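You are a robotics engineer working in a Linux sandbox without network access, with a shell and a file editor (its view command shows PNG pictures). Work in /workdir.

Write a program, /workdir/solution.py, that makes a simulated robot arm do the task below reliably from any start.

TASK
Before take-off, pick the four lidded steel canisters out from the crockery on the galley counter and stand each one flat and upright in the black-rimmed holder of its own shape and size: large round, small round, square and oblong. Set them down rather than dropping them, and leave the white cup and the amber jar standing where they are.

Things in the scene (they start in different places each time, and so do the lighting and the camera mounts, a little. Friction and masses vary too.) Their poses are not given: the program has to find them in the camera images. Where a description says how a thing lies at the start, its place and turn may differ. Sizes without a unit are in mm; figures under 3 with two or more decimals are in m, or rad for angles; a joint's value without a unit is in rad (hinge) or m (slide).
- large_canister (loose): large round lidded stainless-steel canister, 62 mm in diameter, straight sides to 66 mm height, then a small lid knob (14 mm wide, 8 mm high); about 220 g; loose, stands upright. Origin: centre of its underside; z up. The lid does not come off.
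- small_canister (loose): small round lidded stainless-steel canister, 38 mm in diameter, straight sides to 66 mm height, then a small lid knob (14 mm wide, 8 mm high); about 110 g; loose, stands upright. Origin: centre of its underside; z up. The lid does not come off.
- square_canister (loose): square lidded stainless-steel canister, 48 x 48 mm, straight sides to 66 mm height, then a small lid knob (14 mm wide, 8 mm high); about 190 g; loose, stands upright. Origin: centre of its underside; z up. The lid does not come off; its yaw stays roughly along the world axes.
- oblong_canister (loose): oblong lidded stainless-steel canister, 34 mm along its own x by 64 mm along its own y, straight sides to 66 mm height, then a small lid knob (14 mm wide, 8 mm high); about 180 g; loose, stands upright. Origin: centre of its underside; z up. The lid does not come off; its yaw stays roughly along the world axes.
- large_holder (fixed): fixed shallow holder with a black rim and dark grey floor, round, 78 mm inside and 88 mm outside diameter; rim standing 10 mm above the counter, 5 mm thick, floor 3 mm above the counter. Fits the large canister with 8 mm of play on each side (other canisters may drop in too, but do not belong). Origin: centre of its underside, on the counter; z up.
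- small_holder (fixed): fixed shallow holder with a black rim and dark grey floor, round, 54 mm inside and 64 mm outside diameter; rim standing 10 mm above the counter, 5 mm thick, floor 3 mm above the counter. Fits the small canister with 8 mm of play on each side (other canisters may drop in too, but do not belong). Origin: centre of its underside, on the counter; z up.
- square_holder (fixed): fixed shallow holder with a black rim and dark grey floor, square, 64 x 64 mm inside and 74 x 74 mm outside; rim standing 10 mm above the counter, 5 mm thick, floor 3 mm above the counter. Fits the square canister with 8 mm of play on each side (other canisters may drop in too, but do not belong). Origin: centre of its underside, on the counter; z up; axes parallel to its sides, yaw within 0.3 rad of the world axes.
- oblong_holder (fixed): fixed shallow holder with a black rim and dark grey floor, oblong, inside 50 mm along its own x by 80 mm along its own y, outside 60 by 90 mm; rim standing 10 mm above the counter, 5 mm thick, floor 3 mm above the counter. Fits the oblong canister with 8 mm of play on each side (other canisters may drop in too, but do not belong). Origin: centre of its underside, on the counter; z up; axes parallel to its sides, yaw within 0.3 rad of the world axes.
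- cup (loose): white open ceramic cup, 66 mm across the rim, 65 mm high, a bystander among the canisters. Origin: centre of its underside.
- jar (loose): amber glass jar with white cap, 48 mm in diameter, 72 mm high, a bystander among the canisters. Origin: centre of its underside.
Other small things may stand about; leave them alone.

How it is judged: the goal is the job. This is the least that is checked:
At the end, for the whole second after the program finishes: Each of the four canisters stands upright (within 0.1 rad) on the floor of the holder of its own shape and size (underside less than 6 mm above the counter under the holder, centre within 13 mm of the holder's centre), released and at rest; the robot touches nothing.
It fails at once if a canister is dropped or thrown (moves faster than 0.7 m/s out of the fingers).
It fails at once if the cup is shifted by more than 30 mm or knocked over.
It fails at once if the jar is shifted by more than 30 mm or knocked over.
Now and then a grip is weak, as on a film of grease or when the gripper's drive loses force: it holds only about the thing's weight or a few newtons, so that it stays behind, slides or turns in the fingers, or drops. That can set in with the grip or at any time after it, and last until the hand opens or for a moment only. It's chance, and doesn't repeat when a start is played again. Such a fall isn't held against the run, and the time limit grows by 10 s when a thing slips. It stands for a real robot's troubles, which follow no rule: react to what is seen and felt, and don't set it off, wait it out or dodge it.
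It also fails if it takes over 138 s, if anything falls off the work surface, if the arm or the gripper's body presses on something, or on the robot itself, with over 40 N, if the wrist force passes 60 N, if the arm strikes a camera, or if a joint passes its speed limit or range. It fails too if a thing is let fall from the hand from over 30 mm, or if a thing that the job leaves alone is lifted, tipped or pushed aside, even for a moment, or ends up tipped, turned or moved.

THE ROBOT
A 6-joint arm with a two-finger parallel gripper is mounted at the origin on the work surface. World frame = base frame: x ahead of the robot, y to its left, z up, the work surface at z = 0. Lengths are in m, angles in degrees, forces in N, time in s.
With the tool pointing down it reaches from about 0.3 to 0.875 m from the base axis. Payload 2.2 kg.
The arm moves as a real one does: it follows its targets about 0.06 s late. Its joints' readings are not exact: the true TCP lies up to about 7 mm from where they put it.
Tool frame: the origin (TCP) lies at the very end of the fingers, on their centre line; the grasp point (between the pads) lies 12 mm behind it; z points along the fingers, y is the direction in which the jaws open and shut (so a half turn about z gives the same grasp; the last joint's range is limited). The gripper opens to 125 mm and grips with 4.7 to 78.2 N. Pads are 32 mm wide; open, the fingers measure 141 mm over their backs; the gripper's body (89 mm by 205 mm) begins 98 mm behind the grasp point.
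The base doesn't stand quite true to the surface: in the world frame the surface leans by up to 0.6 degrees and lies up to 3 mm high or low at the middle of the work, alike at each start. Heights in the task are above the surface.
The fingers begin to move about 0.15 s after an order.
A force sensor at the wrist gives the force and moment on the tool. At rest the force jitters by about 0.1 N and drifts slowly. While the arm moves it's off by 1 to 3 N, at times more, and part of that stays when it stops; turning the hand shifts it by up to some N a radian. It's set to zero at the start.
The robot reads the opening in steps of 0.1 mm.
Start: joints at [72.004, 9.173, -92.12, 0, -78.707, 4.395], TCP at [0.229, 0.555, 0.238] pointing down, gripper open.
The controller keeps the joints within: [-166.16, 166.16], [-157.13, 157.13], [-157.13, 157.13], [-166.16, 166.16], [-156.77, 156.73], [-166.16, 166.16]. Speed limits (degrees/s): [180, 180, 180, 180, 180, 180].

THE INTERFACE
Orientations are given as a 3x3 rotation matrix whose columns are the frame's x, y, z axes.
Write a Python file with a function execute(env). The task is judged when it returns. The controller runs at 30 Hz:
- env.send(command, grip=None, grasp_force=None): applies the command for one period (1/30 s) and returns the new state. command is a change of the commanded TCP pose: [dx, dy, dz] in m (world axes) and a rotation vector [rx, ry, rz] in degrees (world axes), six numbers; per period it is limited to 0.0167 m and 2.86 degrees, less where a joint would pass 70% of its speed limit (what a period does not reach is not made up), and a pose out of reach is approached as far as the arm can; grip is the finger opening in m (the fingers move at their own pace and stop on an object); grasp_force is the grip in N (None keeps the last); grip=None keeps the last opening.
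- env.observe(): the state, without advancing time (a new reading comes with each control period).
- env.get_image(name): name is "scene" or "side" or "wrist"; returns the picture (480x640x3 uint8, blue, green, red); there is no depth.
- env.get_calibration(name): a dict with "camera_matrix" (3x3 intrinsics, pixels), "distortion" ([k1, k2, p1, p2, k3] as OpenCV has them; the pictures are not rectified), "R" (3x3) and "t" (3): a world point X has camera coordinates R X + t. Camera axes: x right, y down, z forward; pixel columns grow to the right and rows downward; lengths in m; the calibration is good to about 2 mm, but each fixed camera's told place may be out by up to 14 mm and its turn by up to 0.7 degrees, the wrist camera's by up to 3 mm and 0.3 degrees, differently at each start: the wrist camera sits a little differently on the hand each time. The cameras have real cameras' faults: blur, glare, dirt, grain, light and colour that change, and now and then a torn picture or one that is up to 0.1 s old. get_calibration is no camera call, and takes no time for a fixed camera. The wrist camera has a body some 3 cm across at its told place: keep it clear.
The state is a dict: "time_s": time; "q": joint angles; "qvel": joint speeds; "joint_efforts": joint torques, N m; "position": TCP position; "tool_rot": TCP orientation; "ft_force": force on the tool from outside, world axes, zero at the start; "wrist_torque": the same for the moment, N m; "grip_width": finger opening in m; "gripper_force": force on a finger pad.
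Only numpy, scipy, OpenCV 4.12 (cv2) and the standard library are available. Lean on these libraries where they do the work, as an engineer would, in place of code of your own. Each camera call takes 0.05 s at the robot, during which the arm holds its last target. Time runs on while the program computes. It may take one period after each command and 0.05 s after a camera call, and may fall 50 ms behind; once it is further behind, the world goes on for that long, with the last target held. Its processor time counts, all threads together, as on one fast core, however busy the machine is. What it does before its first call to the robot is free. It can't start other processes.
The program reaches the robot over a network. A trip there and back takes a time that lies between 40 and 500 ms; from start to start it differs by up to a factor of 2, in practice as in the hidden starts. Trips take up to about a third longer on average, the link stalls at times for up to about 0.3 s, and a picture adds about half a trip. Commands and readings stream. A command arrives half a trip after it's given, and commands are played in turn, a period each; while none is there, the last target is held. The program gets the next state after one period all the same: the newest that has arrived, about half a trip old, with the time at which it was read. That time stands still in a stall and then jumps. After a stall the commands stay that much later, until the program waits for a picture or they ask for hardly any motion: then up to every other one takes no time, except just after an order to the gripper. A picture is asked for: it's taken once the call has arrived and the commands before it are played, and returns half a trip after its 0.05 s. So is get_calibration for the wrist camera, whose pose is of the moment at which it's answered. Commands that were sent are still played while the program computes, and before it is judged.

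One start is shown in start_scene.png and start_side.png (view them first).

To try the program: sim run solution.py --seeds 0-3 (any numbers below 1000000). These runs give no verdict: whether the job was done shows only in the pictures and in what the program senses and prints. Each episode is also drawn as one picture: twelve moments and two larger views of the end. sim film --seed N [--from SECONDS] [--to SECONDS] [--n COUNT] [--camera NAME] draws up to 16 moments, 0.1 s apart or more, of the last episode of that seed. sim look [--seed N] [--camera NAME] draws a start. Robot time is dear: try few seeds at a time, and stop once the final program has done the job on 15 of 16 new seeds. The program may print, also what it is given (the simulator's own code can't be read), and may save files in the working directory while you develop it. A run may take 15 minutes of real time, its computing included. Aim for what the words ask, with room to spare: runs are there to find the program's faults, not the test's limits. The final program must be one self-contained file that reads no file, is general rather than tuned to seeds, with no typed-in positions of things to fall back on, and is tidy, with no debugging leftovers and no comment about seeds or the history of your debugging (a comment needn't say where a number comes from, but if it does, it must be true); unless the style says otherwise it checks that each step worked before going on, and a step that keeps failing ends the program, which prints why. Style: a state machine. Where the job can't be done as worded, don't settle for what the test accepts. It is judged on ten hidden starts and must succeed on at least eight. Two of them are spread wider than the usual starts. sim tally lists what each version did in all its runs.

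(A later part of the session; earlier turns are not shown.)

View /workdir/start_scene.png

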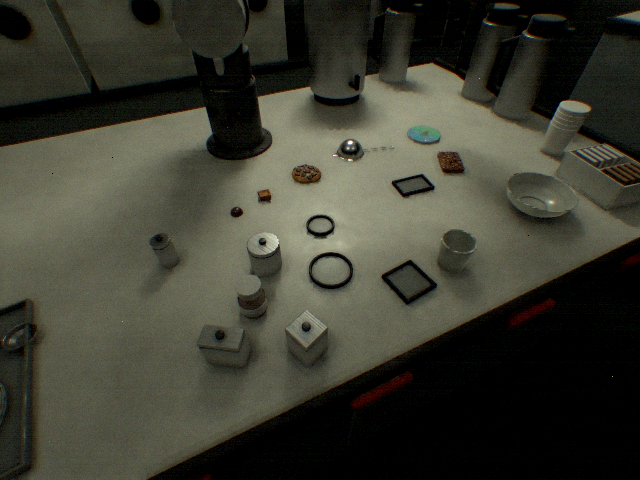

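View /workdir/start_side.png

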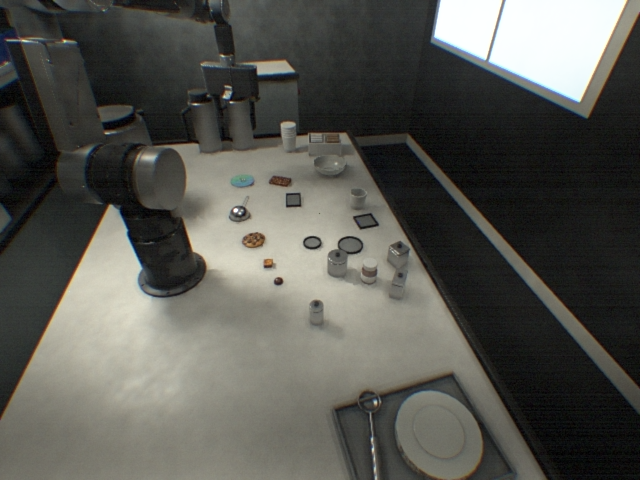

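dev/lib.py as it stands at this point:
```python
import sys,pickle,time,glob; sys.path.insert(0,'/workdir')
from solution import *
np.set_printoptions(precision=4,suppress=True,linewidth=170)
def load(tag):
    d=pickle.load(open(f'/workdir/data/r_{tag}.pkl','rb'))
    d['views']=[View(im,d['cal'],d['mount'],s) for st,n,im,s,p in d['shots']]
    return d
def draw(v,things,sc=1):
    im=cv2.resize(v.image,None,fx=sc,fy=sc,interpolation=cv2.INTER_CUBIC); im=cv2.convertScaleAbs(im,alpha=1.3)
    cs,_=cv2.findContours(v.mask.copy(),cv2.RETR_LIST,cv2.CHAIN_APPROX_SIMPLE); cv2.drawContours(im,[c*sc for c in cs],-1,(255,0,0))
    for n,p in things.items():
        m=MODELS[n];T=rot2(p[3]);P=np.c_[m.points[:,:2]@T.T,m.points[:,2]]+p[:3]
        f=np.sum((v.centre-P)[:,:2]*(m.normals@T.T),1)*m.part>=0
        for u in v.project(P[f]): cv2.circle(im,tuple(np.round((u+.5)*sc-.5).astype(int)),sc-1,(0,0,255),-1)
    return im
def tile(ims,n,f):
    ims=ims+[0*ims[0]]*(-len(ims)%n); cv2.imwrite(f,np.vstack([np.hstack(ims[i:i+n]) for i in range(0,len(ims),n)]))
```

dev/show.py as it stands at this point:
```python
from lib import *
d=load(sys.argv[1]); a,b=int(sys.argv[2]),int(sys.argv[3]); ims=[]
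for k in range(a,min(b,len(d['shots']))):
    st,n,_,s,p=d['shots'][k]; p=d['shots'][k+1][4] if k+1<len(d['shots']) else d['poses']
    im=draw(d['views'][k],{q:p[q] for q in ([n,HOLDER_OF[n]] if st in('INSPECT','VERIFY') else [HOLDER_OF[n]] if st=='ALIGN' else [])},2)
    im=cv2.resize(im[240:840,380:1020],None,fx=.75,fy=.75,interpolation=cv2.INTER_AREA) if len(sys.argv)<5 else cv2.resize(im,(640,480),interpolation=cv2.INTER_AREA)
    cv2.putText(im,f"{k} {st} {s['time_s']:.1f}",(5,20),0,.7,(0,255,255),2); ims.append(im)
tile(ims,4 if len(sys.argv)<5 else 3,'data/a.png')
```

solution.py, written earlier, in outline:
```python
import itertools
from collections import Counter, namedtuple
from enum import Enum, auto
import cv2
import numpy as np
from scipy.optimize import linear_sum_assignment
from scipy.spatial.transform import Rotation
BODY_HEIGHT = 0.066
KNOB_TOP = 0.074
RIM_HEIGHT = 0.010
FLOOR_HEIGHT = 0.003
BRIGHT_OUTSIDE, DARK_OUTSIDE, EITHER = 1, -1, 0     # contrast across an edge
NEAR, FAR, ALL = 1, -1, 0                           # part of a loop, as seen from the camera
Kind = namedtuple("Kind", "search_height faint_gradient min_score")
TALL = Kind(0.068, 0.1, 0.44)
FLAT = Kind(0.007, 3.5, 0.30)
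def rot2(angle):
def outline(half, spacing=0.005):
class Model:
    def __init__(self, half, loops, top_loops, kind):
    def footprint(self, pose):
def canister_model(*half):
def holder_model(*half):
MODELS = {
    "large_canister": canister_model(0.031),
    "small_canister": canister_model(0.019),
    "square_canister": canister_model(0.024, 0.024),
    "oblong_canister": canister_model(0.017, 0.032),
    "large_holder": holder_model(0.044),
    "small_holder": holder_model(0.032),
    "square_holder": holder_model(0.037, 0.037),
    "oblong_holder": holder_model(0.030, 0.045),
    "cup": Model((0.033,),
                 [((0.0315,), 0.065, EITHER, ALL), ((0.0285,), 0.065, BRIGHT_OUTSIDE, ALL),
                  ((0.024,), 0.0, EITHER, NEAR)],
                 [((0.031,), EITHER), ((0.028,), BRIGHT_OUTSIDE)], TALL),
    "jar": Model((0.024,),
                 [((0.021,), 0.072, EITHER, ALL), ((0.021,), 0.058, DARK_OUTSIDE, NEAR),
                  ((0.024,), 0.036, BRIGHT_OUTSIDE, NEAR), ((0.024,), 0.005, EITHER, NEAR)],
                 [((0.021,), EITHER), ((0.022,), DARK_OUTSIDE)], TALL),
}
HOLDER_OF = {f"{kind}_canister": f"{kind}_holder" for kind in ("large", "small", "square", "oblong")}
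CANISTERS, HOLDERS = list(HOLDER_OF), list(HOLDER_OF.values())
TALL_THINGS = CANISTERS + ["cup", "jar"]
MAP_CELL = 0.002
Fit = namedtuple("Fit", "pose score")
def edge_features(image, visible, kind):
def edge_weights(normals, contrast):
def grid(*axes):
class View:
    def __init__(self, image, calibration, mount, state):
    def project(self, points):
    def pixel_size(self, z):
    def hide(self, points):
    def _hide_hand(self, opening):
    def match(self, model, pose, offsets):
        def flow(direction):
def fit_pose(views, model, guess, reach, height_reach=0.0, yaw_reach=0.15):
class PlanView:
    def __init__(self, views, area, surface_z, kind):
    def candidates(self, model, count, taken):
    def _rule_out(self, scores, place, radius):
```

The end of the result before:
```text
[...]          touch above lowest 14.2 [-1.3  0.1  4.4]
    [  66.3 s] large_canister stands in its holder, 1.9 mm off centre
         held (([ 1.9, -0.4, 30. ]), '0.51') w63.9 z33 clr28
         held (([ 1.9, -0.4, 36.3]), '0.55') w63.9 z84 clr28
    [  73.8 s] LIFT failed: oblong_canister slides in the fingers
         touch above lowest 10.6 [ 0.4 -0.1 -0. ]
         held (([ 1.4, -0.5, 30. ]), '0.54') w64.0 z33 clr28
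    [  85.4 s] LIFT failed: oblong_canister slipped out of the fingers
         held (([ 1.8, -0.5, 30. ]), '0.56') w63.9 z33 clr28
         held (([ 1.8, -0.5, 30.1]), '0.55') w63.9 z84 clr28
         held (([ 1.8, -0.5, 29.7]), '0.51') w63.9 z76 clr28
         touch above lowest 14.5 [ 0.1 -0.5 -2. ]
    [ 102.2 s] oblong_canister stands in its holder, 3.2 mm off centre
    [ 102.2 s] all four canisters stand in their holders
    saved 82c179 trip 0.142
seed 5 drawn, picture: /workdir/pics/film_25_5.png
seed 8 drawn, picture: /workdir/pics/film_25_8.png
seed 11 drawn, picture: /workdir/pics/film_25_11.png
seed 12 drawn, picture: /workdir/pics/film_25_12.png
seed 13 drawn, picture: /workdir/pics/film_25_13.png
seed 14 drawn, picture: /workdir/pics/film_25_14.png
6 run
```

```bash
cd /workdir/dev; cat > lg.py <<'E'
from lib import *
d=pickle.load(open(f'/workdir/data/r_{sys.argv[1]}.pkl','rb'));np.set_printoptions(precision=1)
for st,c,k,s in d['log'][::int(sys.argv[4])]:
    if float(sys.argv[2])<s['time_s']<float(sys.argv[3]): print(st,f"{s['time_s']:.2f}",s['position']*1e3,s['ft_force'],f"w{s['grip_width']*1e3:.1f} g{s['gripper_force']:.1f}",k or '')
E
python3 lg.py 82c179 71.5 91 5; cd ..; python3 dev/show.py 82c179 23 35; cd dev; cat > sl.py <<'E'
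from lib import *
for f in sorted(glob.glob('/workdir/data/r_*.pkl')):
    d=pickle.load(open(f,'rb'));L=d['log'];A=[];b=[]
    for i in range(1,len(L)):
        if L[i][0]=='LIFT' and L[i-1][0]=='GRASP': g=L[i][3]['position']
        if L[i][0]=='SET_DOWN' and L[i][2]: p=L[i][3]['position'];A.append((p-g)[:2]);b.append((p-g)[2]-.003)
    print(f[-10:-4],np.linalg.lstsq(np.c_[np.array(A),np.ones(len(A))],b)[0],Surface(list(d['shots'][8][4].values())).slope)
E
python3 sl.py
```

View /workdir/data/a.png

```text
GRASP 71.55 [364.8 296.   32.2] [-0.1 -0.5 -0.3] w90.0 g0.0 
GRASP 71.72 [364.9 296.1  32.3] [ 0.1 -0.3 -0.3] w90.0 g0.0 {'grip': 0.0, 'grasp_force': 30.0}
GRASP 71.88 [364.9 296.2  32.4] [ 0.1 -0.4 -0.5] w90.0 g0.0 
GRASP 72.05 [364.9 296.2  32.5] [ 0.1 -0.4 -0.7] w78.8 g0.0 
GRASP 72.22 [365.  296.3  32.6] [ 0.2 -0.3 -0.4] w63.9 g30.0 
LIFT 72.65 [365.  296.3  32.6] [ 0.1 -0.3 -0. ] w63.9 g30.0 
LIFT 72.82 [364.5 295.8  32.8] [ 0.6  0.5 -3.4] w63.9 g30.0 
LIFT 72.98 [363.1 294.5  45.5] [-0.7 -0.3 -2.6] w63.9 g30.0 
LIFT 73.15 [365.4 296.8  70.6] [-0.8 -0.2 -0.7] w63.9 g30.0 
LIFT 73.32 [365.8 297.2  84.4] [ 0.  -0.5 -1.1] w63.9 g30.0 
LIFT 73.48 [364.7 296.1  84.4] [-0.3 -0.5 -2.3] w63.9 g30.0 
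RECOVER 73.92 [364.7 296.2  84.1] [ 0.2 -0.4 -2. ] w63.9 g30.0 
RECOVER 74.08 [364.7 296.1  84.1] [ 0.2 -0.4 -2. ] w63.9 g30.0 
RECOVER 74.25 [364.9 296.   83.9] [ 0.2 -0.2 -1.7] w63.9 g30.0 
RECOVER 74.42 [364.7 295.7  83.6] [ 0.3 -0.5 -1.9] w63.9 g30.0 
RECOVER 74.58 [364.9 295.9  83.8] [ 0.2 -0.3 -2. ] w63.9 g30.0 
RECOVER 74.75 [364.8 295.9  83.9] [ 0.2 -0.4 -2. ] w63.9 g30.0 
RECOVER 74.92 [364.9 295.9  83.9] [ 0.  -0.5 -1.8] w63.9 g30.0 
RECOVER 75.08 [365.5 296.5  82.2] [ 0.1 -0.3 -2. ] w63.9 g30.0 
RECOVER 75.25 [365.4 296.4  79.5] [ 0.1 -0.4 -2.1] w63.9 g30.0 
RECOVER 75.42 [365.  296.2  76.7] [ 0.2 -0.5 -2. ] w63.9 g30.0 
RECOVER 75.58 [364.9 296.2  74.2] [ 0.2 -0.3 -2. ] w63.9 g30.0 
RECOVER 75.75 [364.8 296.2  71.8] [ 0.3 -0.2 -1.8] w63.9 g30.0 
RECOVER 75.92 [364.8 296.2  69.5] [-0.  -0.3 -1.9] w63.9 g30.0 
RECOVER 76.08 [364.8 296.1  67.1] [ 0.2 -0.3 -1.8] w63.9 g30.0 
RECOVER 76.25 [364.8 296.1  64.8] [ 0.  -0.1 -1.8] w63.9 g30.0 
RECOVER 76.42 [364.8 296.1  62.4] [ 0.2 -0.5 -1.7] w63.9 g30.0 
RECOVER 76.58 [364.8 296.1  60.1] [ 0.1 -0.4 -1.8] w63.9 g30.0 
RECOVER 76.75 [364.8 296.1  57.7] [ 0.3 -0.2 -1.9] w63.9 g30.0 
RECOVER 76.92 [364.8 296.1  55.4] [ 0.1 -0.5 -1.8] w63.9 g30.0 
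RECOVER 77.08 [364.8 296.1  53. ] [ 0.2 -0.4 -1.9] w63.9 g30.0 
RECOVER 77.25 [364.8 296.1  50.7] [ 0.1 -0.5 -1.8] w63.9 g30.0 
RECOVER 77.42 [364.8 296.1  48.4] [ 0.2 -0.4 -1.8] w63.9 g30.0 
RECOVER 77.58 [364.8 296.1  46. ] [ 0.1 -0.5 -1.7] w63.9 g30.0 
RECOVER 77.75 [364.8 296.1  43.7] [ 0.2 -0.7 -1.8] w63.9 g30.0 
RECOVER 77.92 [364.8 296.1  41.3] [ 0.1 -0.6 -2. ] w63.9 g30.0 
RECOVER 78.08 [364.8 296.1  39. ] [ 0.  -0.4 -1.9] w63.9 g30.0 
RECOVER 78.25 [365.9 296.9  38.2] [-1.5 -1.8  9.6] w63.9 g30.0 
RECOVER 78.42 [366.  297.1  38.2] [-0.5 -0.8  0.9] w63.9 g30.0 
RECOVER 78.58 [365.6 296.6  38.2] [ 0.2 -0.1  0.5] w63.9 g30.0 
RECOVER 78.75 [365.3 296.3  38.3] [ 0.4 -0.1  0.6] w63.9 g30.0 
RECOVER 78.92 [364.5 295.5  38. ] [ 0.1 -0.5 -0.7] w75.6 g0.0 
RECOVER 79.08 [364.5 295.7  38.1] [ 0.2 -0.4 -0.6] w77.9 g0.0 
RECOVER 79.24 [364.1 295.6  38.3] [-0.1 -0.8 -0.5] w78.0 g0.0 
RECOVER 79.42 [362.8 294.4  42.5] [-0.6 -0.6 -1.6] w78.0 g0.0 
RECOVER 79.58 [363.8 295.4  59.5] [ 0.1 -0.4 -0.3] w78.0 g0.0 
RECOVER 79.75 [364.8 296.3  82.9] [ 0.6  0.1 -0.6] w78.0 g0.0 
RECOVER 79.92 [365.1 296.7 103.8] [-0.1 -0.2 -0. ] w78.0 g0.0 
RECOVER 80.08 [365.  296.6 115.1] [ 0.  -0.6  0.1] w78.0 g0.0 
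RECOVER 80.25 [364.5 296.1 116.5] [-0.2 -0.6 -0.9] w78.0 g0.0 
INSPECT 80.42 [364.5 296.1 116.6] [ 0.  -0.5 -0.7] w78.0 g0.0 {'grip': 0.09, 'grasp_force': 30.0}
INSPECT 80.58 [364.5 296.1 116.6] [ 0.1 -0.4 -0.5] w78.0 g0.0 
INSPECT 80.75 [364.5 296.1 116.7] [ 0.2 -0.3 -0.5] w86.3 g0.0 
INSPECT 80.92 [364.5 296.1 116.7] [ 0.1 -0.4 -0.5] w89.9 g0.0 
INSPECT 81.08 [364.7 296.3 116.8] [ 0.2 -0.4 -0.6] w90.0 g0.0 
GRASP 81.64 [364.8 296.1 116.8] [ 0.  -0.3 -0.5] w90.0 g0.0 
GRASP 81.81 [366.1 297.2 115.9] [-0.4 -1.   0.7] w90.0 g0.0 
GRASP 81.97 [365.6 296.5  96.5] [-0.3 -0.3 -2.2] w90.0 g0.0 
GRASP 82.14 [364.5 295.4  89.2] [-0.  -0.4 -0.4] w90.0 g0.0 
GRASP 82.31 [364.9 295.8  89.7] [-0.1 -0.6 -0.6] w90.0 g0.0 
GRASP 82.47 [365.  295.9  90. ] [-0.1 -0.5 -0.6] w90.0 g0.0 
GRASP 82.64 [365.5 296.4  90.7] [-0.6 -0.7 -0.5] w90.0 g0.0 
GRASP 82.81 [367.6 298.6  84.5] [0.3 0.4 0.3] w90.0 g0.0 
GRASP 82.97 [365.3 296.8  61.5] [-0.2 -0.5 -0.9] w90.0 g0.0 
GRASP 83.13 [364.3 295.9  40.9] [ 0.1 -0.7 -1.4] w90.0 g0.0 
GRASP 83.31 [364.5 296.1  32. ] [-0.1 -0.5 -1.2] w90.0 g0.0 
GRASP 83.47 [364.9 296.5  32.2] [-0.2 -0.7 -0.8] w90.0 g0.0 
GRASP 83.64 [365.1 296.7  32.5] [-0.1 -0.5 -0.6] w90.0 g0.0 
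GRASP 83.81 [365.2 296.8  32.6] [-0.1 -0.4 -0.4] w89.6 g0.0 
GRASP 83.97 [365.3 296.8  32.7] [-0.2 -0.4  0.3] w64.1 g30.0 
LIFT 84.41 [365.2 296.8  32.7] [-0.  -0.5 -0.1] w64.0 g6.0 
LIFT 84.58 [365.2 296.9  32.7] [ 0.4 -0.7 -0. ] w64.0 g6.0 
LIFT 84.74 [362.8 294.7  37.9] [-0.1 -0.7 -2.4] w64.0 g6.0 
LIFT 84.91 [364.8 296.7  60.9] [ 0.4 -1.2  0.1] w63.0 g1.2 
LIFT 85.08 [366.1 297.9  81.3] [ 0.5 -0.   0.5] w3.2 g0.0 
LIFT 85.24 [365.1 297.   83.6] [-0.1 -1.1 -1.2] w0.4 g0.0 
LIFT 85.41 [365.  296.9  83.2] [-0.1 -0.6 -1. ] w0.4 g0.0 
RECOVER 85.58 [365.  296.9  83.1] [ 0.  -0.5 -0.4] w0.4 g0.0 
RECOVER 85.74 [365.  296.7  83.2] [ 0.9  0.3 -0.7] w0.4 g0.0 
RECOVER 85.91 [363.1 294.8  97.6] [-0.  -1.2 -1.5] w0.4 g0.0 
RECOVER 86.08 [366.9 298.3 118.7] [ 0.1 -0.   1.5] w0.4 g0.0 
RECOVER 86.24 [365.7 297.2 118.2] [ 0.  -0.3 -0.8] w0.4 g0.0 
RECOVER 86.41 [365.4 296.9 117.6] [ 0.1 -0.6 -0.7] w0.4 g0.0 
INSPECT 86.58 [365.2 296.7 117.3] [ 0.1 -0.4 -0.8] w0.4 g0.0 
INSPECT 86.74 [364.8 296.3 116.4] [-0.2 -0.6 -0.8] w5.0 g0.0 
INSPECT 86.91 [364.7 296.3 116.1] [-0.  -0.3 -0.8] w46.1 g0.0 
INSPECT 87.08 [364.7 296.4 116.1] [ 0.2 -0.5 -0.7] w85.9 g0.0 
GRASP 87.62 [364.9 296.7 116.1] [ 0.1 -0.4 -0.5] w90.0 g0.0 
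GRASP 87.79 [365.4 297.3 115.5] [-0.4 -0.7  0.3] w90.0 g0.0 
GRASP 87.95 [365.2 297.5 101.5] [ 0.   0.1 -0.7] w90.0 g0.0 
GRASP 88.12 [361.8 295.5  88.5] [-0.4 -0.9 -1.4] w90.0 g0.0 
GRASP 88.29 [362.3 296.4  89.3] [-0.2 -0.9 -1.3] w90.0 g0.0 
GRASP 88.46 [362.9 297.2  90.2] [-0.  -0.7 -0.5] w90.0 g0.0 
GRASP 88.62 [363.1 297.5  90.6] [-0.  -0.7 -0.7] w90.0 g0.0 
GRASP 88.79 [365.6 300.1  87.7] [ 0.5 -0.4  1.1] w90.0 g0.0 
GRASP 88.96 [363.7 298.2  66.8] [ 0.  -0.5 -0.1] w90.0 g0.0 
GRASP 89.12 [362.4 297.   43.8] [-0.1 -0.6 -1.1] w90.0 g0.0 
GRASP 89.29 [362.4 296.9  32.6] [ 0.3 -0.4 -1. ] w90.0 g0.0 
GRASP 89.46 [363.3 297.6  32.6] [ 0.2 -0.  -0.5] w90.0 g0.0 
GRASP 89.62 [363.5 297.7  32.9] [ 0.2 -0.2 -0.4] w90.0 g0.0 
GRASP 89.79 [363.5 297.7  33. ] [ 0.1 -0.3 -0.4] w90.0 g0.0 
GRASP 89.96 [363.4 297.6  33. ] [ 0.1 -1.5 -1.7] w63.9 g28.5 
LIFT 90.38 [363.5 297.7  33. ] [ 0.2 -0.3 -0.3] w63.9 g30.0 
LIFT 90.55 [363.5 297.7  33. ] [ 0.1 -0.3 -0.2] w63.9 g30.0 
LIFT 90.72 [361.  295.3  35.2] [-0.4 -1.5 -4.4] w63.9 g30.0 
LIFT 90.88 [362.9 297.2  55.9] [ 0.7 -0.9 -2. ] w63.9 g30.0 
005ab1 [-0.0034  0.004   0.0002] [-0.0127  0.0061]
82c179 [-0.0008  0.0043 -0.0001] [-0.0047  0.0149]
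d5b936 [-0.0034  0.0049 -0.    ] [-0.0021  0.009 ]
d64b29 [-0.0047  0.0035  0.0002] [-0.0112  0.0015]
ed7081 [-0.0074  0.0078  0.0008] [-0.0056  0.0089]
f5affc [-0.0035  0.0055  0.0001] [-0.0021 -0.0024]
```

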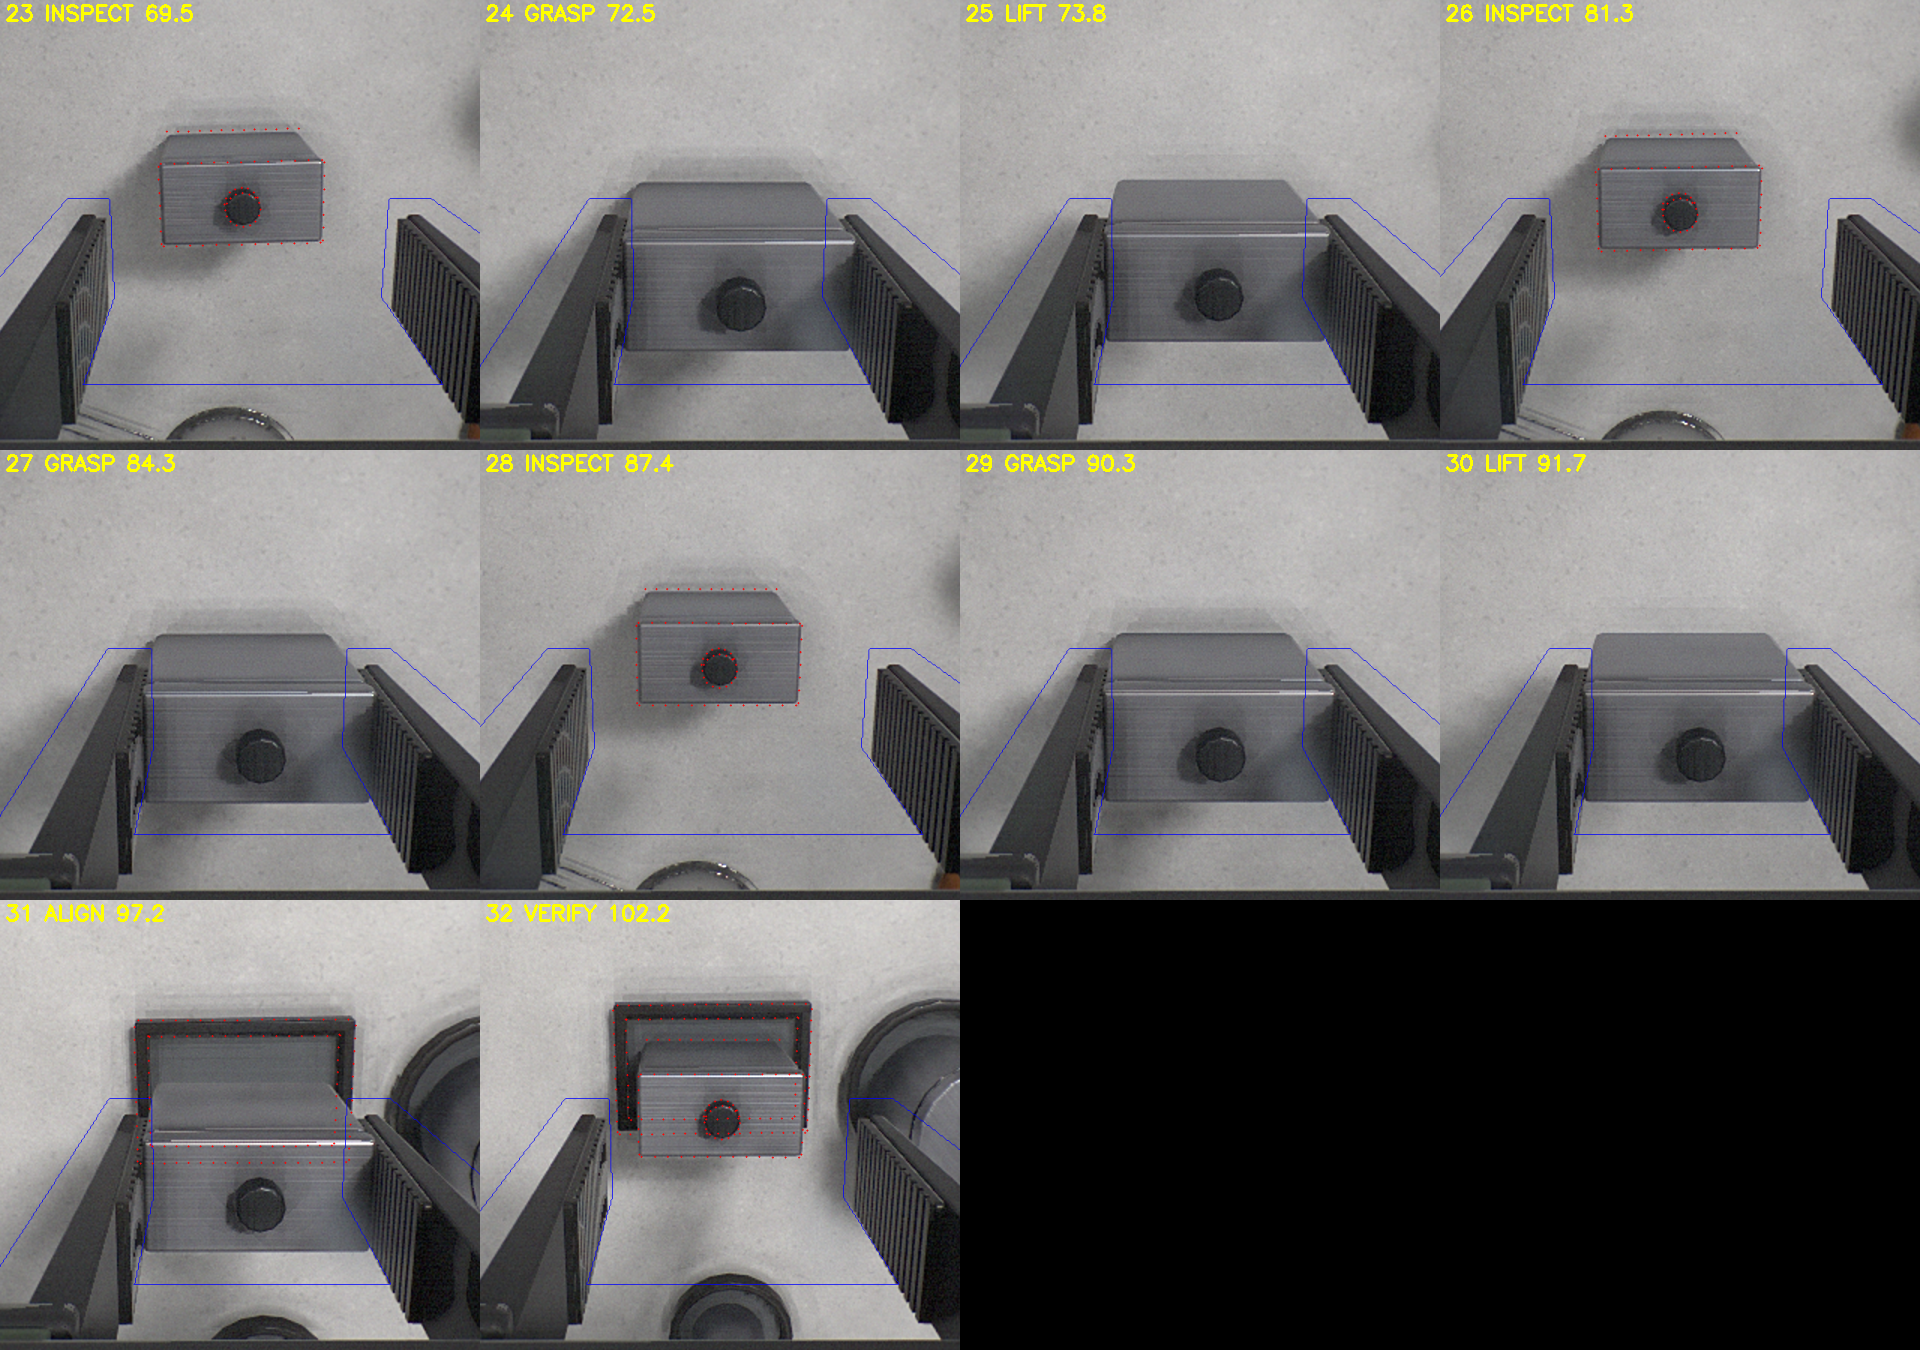

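```bash
cd /workdir; grep -B3 -A0 "holder, [3-9]\.\|holder, 2\.[5-9]" data/out.txt | cut -c1-90; grep "holder moved" data/out.txt | awk 'NR%2==1' | cut -c1-70 | paste - -; python3 dev/show.py 005ab1 13 18; cp data/a.png data/b.png
```

View /workdir/data/b.png

```text
         touch above lowest 5.7 [ 0.3 -0.2 -1.8]
         find {'sqter': '488 362 -0.2 -0.09 s0.58'}
         holder moved [-4.1  0.6  0.1] score 0.43 share 0.60
    [  44.7 s] square_canister stands in its holder, 4.6 mm off centre
--
         touch above lowest 6.3 [-1.2  0.1  5.2]
         find {'smter': '682 -193 -2.4 0.00 s0.58'}
         holder moved [-1.5 -0.2  0. ] score 0.33 share 0.66
    [  43.3 s] small_canister stands in its holder, 2.7 mm off centre
--
         touch above lowest 13.7 [-0.2  0.6 -1.8]
         find {'later': '567 314 -3.5 0.00 s0.68'}
         holder moved [0.1 0.2 0. ] score 0.44 share 0.57
    [  61.4 s] large_canister stands in its holder, 2.8 mm off centre
--
         touch above lowest 14.5 [ 0.1 -0.5 -2. ]
         find {'obter': '596 -122 -2.7 0.14 s0.69'}
         holder moved [-0.6 -0.1  0.5] score 0.62 share 0.54
    [ 102.2 s] oblong_canister stands in its holder, 3.2 mm off centre
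         holder moved [-2.4 -0.4  0. ] score 0.49 share 0.52	         holder moved [ 2.5 -2.  -0. ] score 0.39 share 0.47
         holder moved [-1.6 -0.5  1.3] score 0.47 share 0.43	         holder moved [-3.   1.7  0. ] score 0.53 share 0.48
         holder moved [-3.8 -0.1  0. ] score 0.47 share 0.51	         holder moved [-2.4 -1.6  0. ] score 0.51 share 0.49
         holder moved [-3.1 -1.   1.1] score 0.42 share 0.42	         holder moved [ 0.2 -4.6 -0.2] score 0.49 share 0.39
         holder moved [-2.6  0.2 -0.5] score 0.41 share 0.45	         holder moved [-1.5  2.5  0. ] score 0.34 share 0.66
         holder moved [1.2 1.6 0. ] score 0.45 share 0.48	         holder moved [-1.3 -0.7  0.5] score 0.37 share 0.46
         holder moved [ 0.2 -3.2 -0.1] score 0.56 share 0.44	         holder moved [-0.9 -2.9  0. ] score 0.46 share 0.53
         holder moved [ 2.1 -5.6  0.2] score 0.55 share 0.46	         holder moved [ 0.  -7.6  0. ] score 0.50 share 0.45
         holder moved [ 0.  -0.1  0. ] score 0.51 share 0.67	         holder moved [-3.1 -0.7  0. ] score 0.57 share 0.53
         holder moved [-1.8  2.7 -0.2] score 0.51 share 0.40	         holder moved [-2.4  4.   0.6] score 0.54 share 0.42
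         holder moved [-2.  -1.1  0. ] score 0.54 share 0.53	         holder moved [-3.1  0.7 -0. ] score 0.64 share 0.44
         holder moved [-1.  -1.9  0. ] score 0.67 share 0.54	         holder moved [-0.3 -3.1  0.2] score 0.65 share 0.45
```

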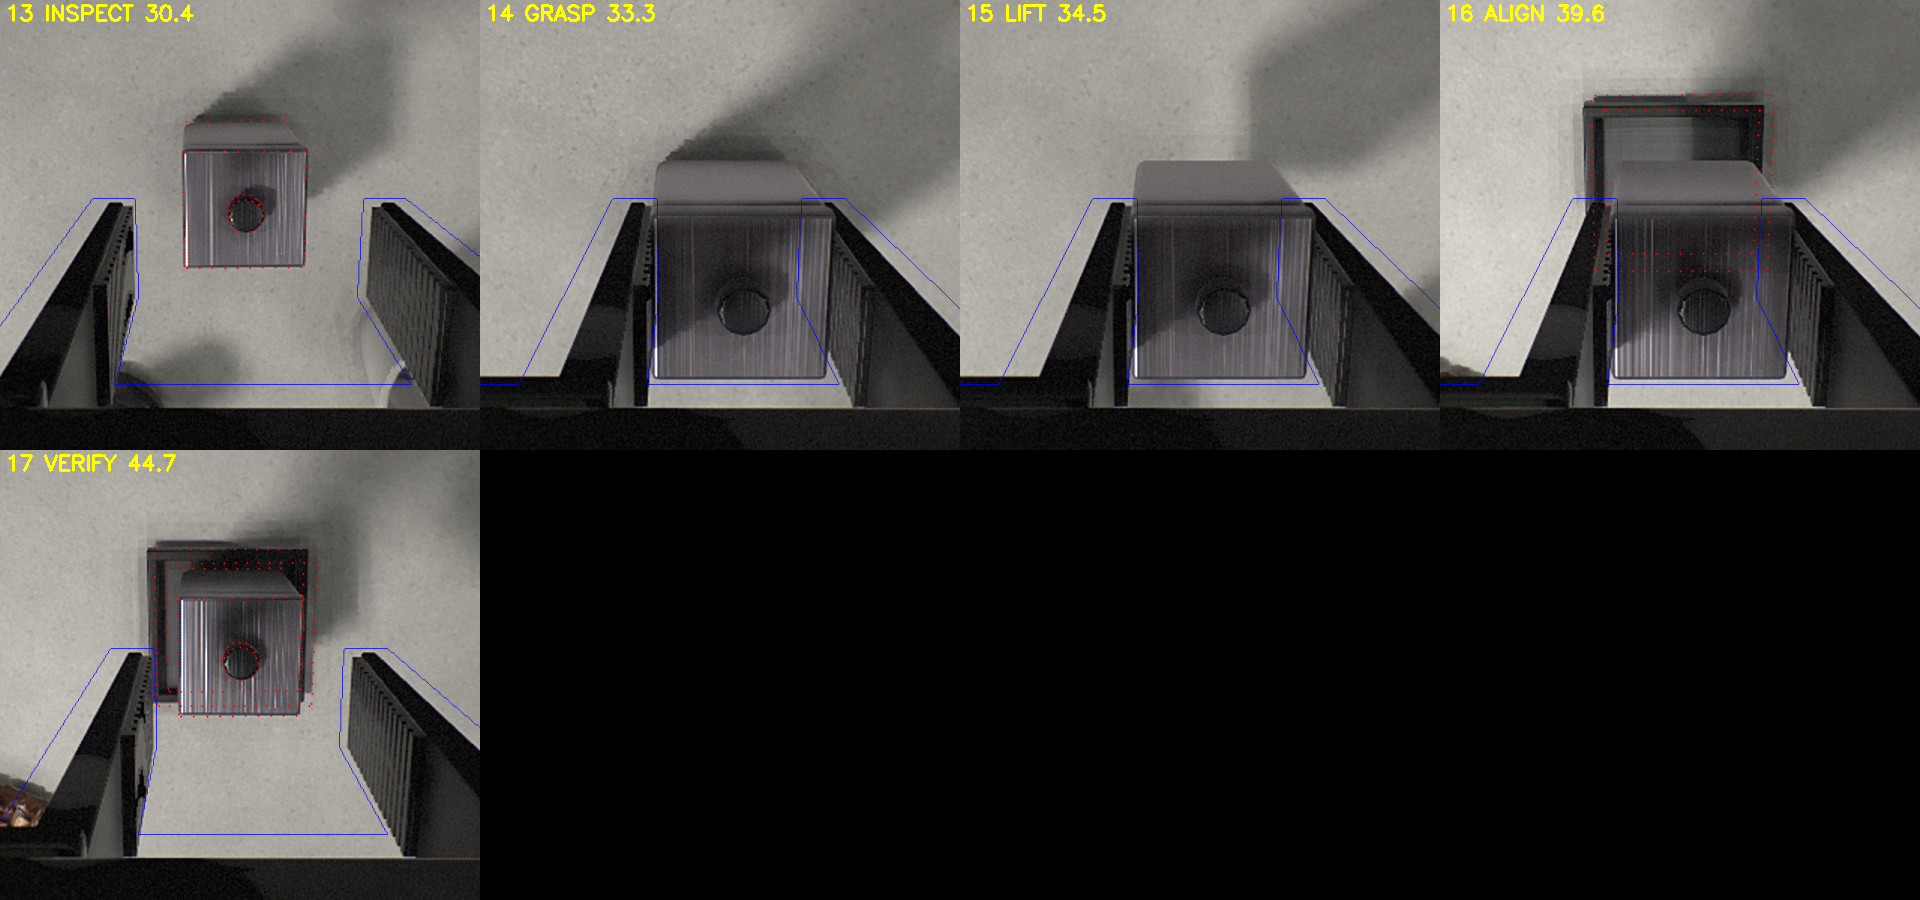

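```bash
cd /workdir/dev; cp ../data/old/r_*.pkl ../data/; cat > t8.py <<'E'
from lib import *
import solution as S, os
if os.path.exists('../data/pairs.pkl'): pairs=pickle.load(open('../data/pairs.pkl','rb'))
else:
  pairs=[]
  for f in sorted(glob.glob('../data/r_*.pkl')):
    d=load(f[-10:-4]); k0=[i for i,s in enumerate(d['shots']) if s[0]=='INSPECT']
    if not k0: continue
    P0=d['shots'][k0[0]][4]; sf=Surface(list(P0.values()))
    for (st,n,_,s,p),v in zip(d['shots'],d['views']):
        if st in('ALIGN','VERIFY'):
            m=MODELS[n];h=HOLDER_OF[n];yaw=np.arctan2(v.tool_rot[1,0],v.tool_rot[0,0]); q=abs(s['grip_width']-2*m.half[-1])>.004
            c=fit_pose([v],m,np.r_[v.tcp-[0,0,.03],yaw+q*np.pi/2] if st=='ALIGN' else p[n],.008,0,0).pose
            cc=c[:2]+1.1*(m.footprint(c)-c[:2]); v.hide(np.array([(x,y,c[2]+z) for x,y in cc for z in (0,.066)])); v.edges={}
            if st=='ALIGN': a=v
            else: g=P0[h].copy();g[2]=sf.z(g);pairs.append((h,g,a,v))
  pickle.dump(pairs,open('../data/pairs.pkl','wb'))
ew=S.edge_weights
def weights(n,c):
    w=ew(n,np.where(c==2,1,c)); w[c==2]=[0,0,W,0]; return w
S.edge_weights=weights
def hm(half,dark):
    inner=tuple(h-.005 for h in half);mid=tuple(h-.0025 for h in half)
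    return Model(half,[(half,.01,1,-1),(half,0,1,1),(inner,.01,-1,1),(inner,.003,-1,-1)]+([(mid,.01,2,0)] if dark else []),[],FLAT)
def go(c,w,hr,show=False):
    global W;W=w;e=[];z=[];ims=[];sc=[]
    for h,g,*vs in pairs:
        m=hm(MODELS[h].half,w);r=[]
        for v in vs:
            E=edge_features(v.brightness,v.mask>0,Kind(0,c,0)); b=cv2.GaussianBlur(v.brightness,(0,0),1.5)
            E[...,2]=np.median(b[v.mask>0])-b; v.edges={FLAT:E}
            f=fit_pose([v],m,g,.009,hr,.03);p=f.pose.copy();z.append(p[2]-g[2]);sc.append(f.score)
            s=v.centre-p[:3]-[0,0,.007];p[:3]+=s/s[2]*(g[2]-p[2]);r.append(p)
            if show and v is vs[0]: ims.append(draw(v,{h:f.pose},2)[340:600,520:840])
        e.append(np.linalg.norm((r[0]-r[1])[:2])*1e3)
    e=np.array(e);print(c,w,hr,len(e),'>1.5:',(e>1.5).sum(),'>3:',(e>3).sum(),'med %.2f'%np.median(e),'z %.1f+-%.1f'%(np.mean(z)*1e3,np.std(z)*1e3),'score',np.percentile(sc,[0,5,50]).round(2))
    if show: tile(ims[:42],6,'../data/a.png')
if __name__=='__main__':
  for a in [(3.5,0,0),(3.5,0,.01),(6,0,0),(3.5,.5,0),(3.5,1,0),(3.5,2,0),(3.5,1,.01),(6,1,0),(2,1,0)]: go(*a)
E
python3 t8.py
```

```text
3.5 0 0 59 >1.5: 6 >3: 5 med 0.45 z 0.0+-0.0 score [0.33 0.37 0.47]
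3.5 0 0.01 59 >1.5: 10 >3: 3 med 0.40 z -4.9+-3.3 score [0.37 0.4  0.5 ]
6 0 0 59 >1.5: 5 >3: 5 med 0.42 z 0.0+-0.0 score [0.24 0.28 0.37]
3.5 0.5 0 59 >1.5: 7 >3: 5 med 0.46 z 0.0+-0.0 score [0.33 0.36 0.47]
3.5 1 0 59 >1.5: 5 >3: 3 med 0.42 z 0.0+-0.0 score [0.43 0.5  0.62]
3.5 2 0 59 >1.5: 7 >3: 3 med 0.44 z 0.0+-0.0 score [0.63 0.75 0.92]
3.5 1 0.01 59 >1.5: 10 >3: 1 med 0.50 z -6.3+-4.1 score [0.44 0.54 0.65]
6 1 0 59 >1.5: 7 >3: 4 med 0.43 z 0.0+-0.0 score [0.36 0.43 0.56]
2 1 0 59 >1.5: 5 >3: 4 med 0.46 z 0.0+-0.0 score [0.49 0.55 0.68]
```

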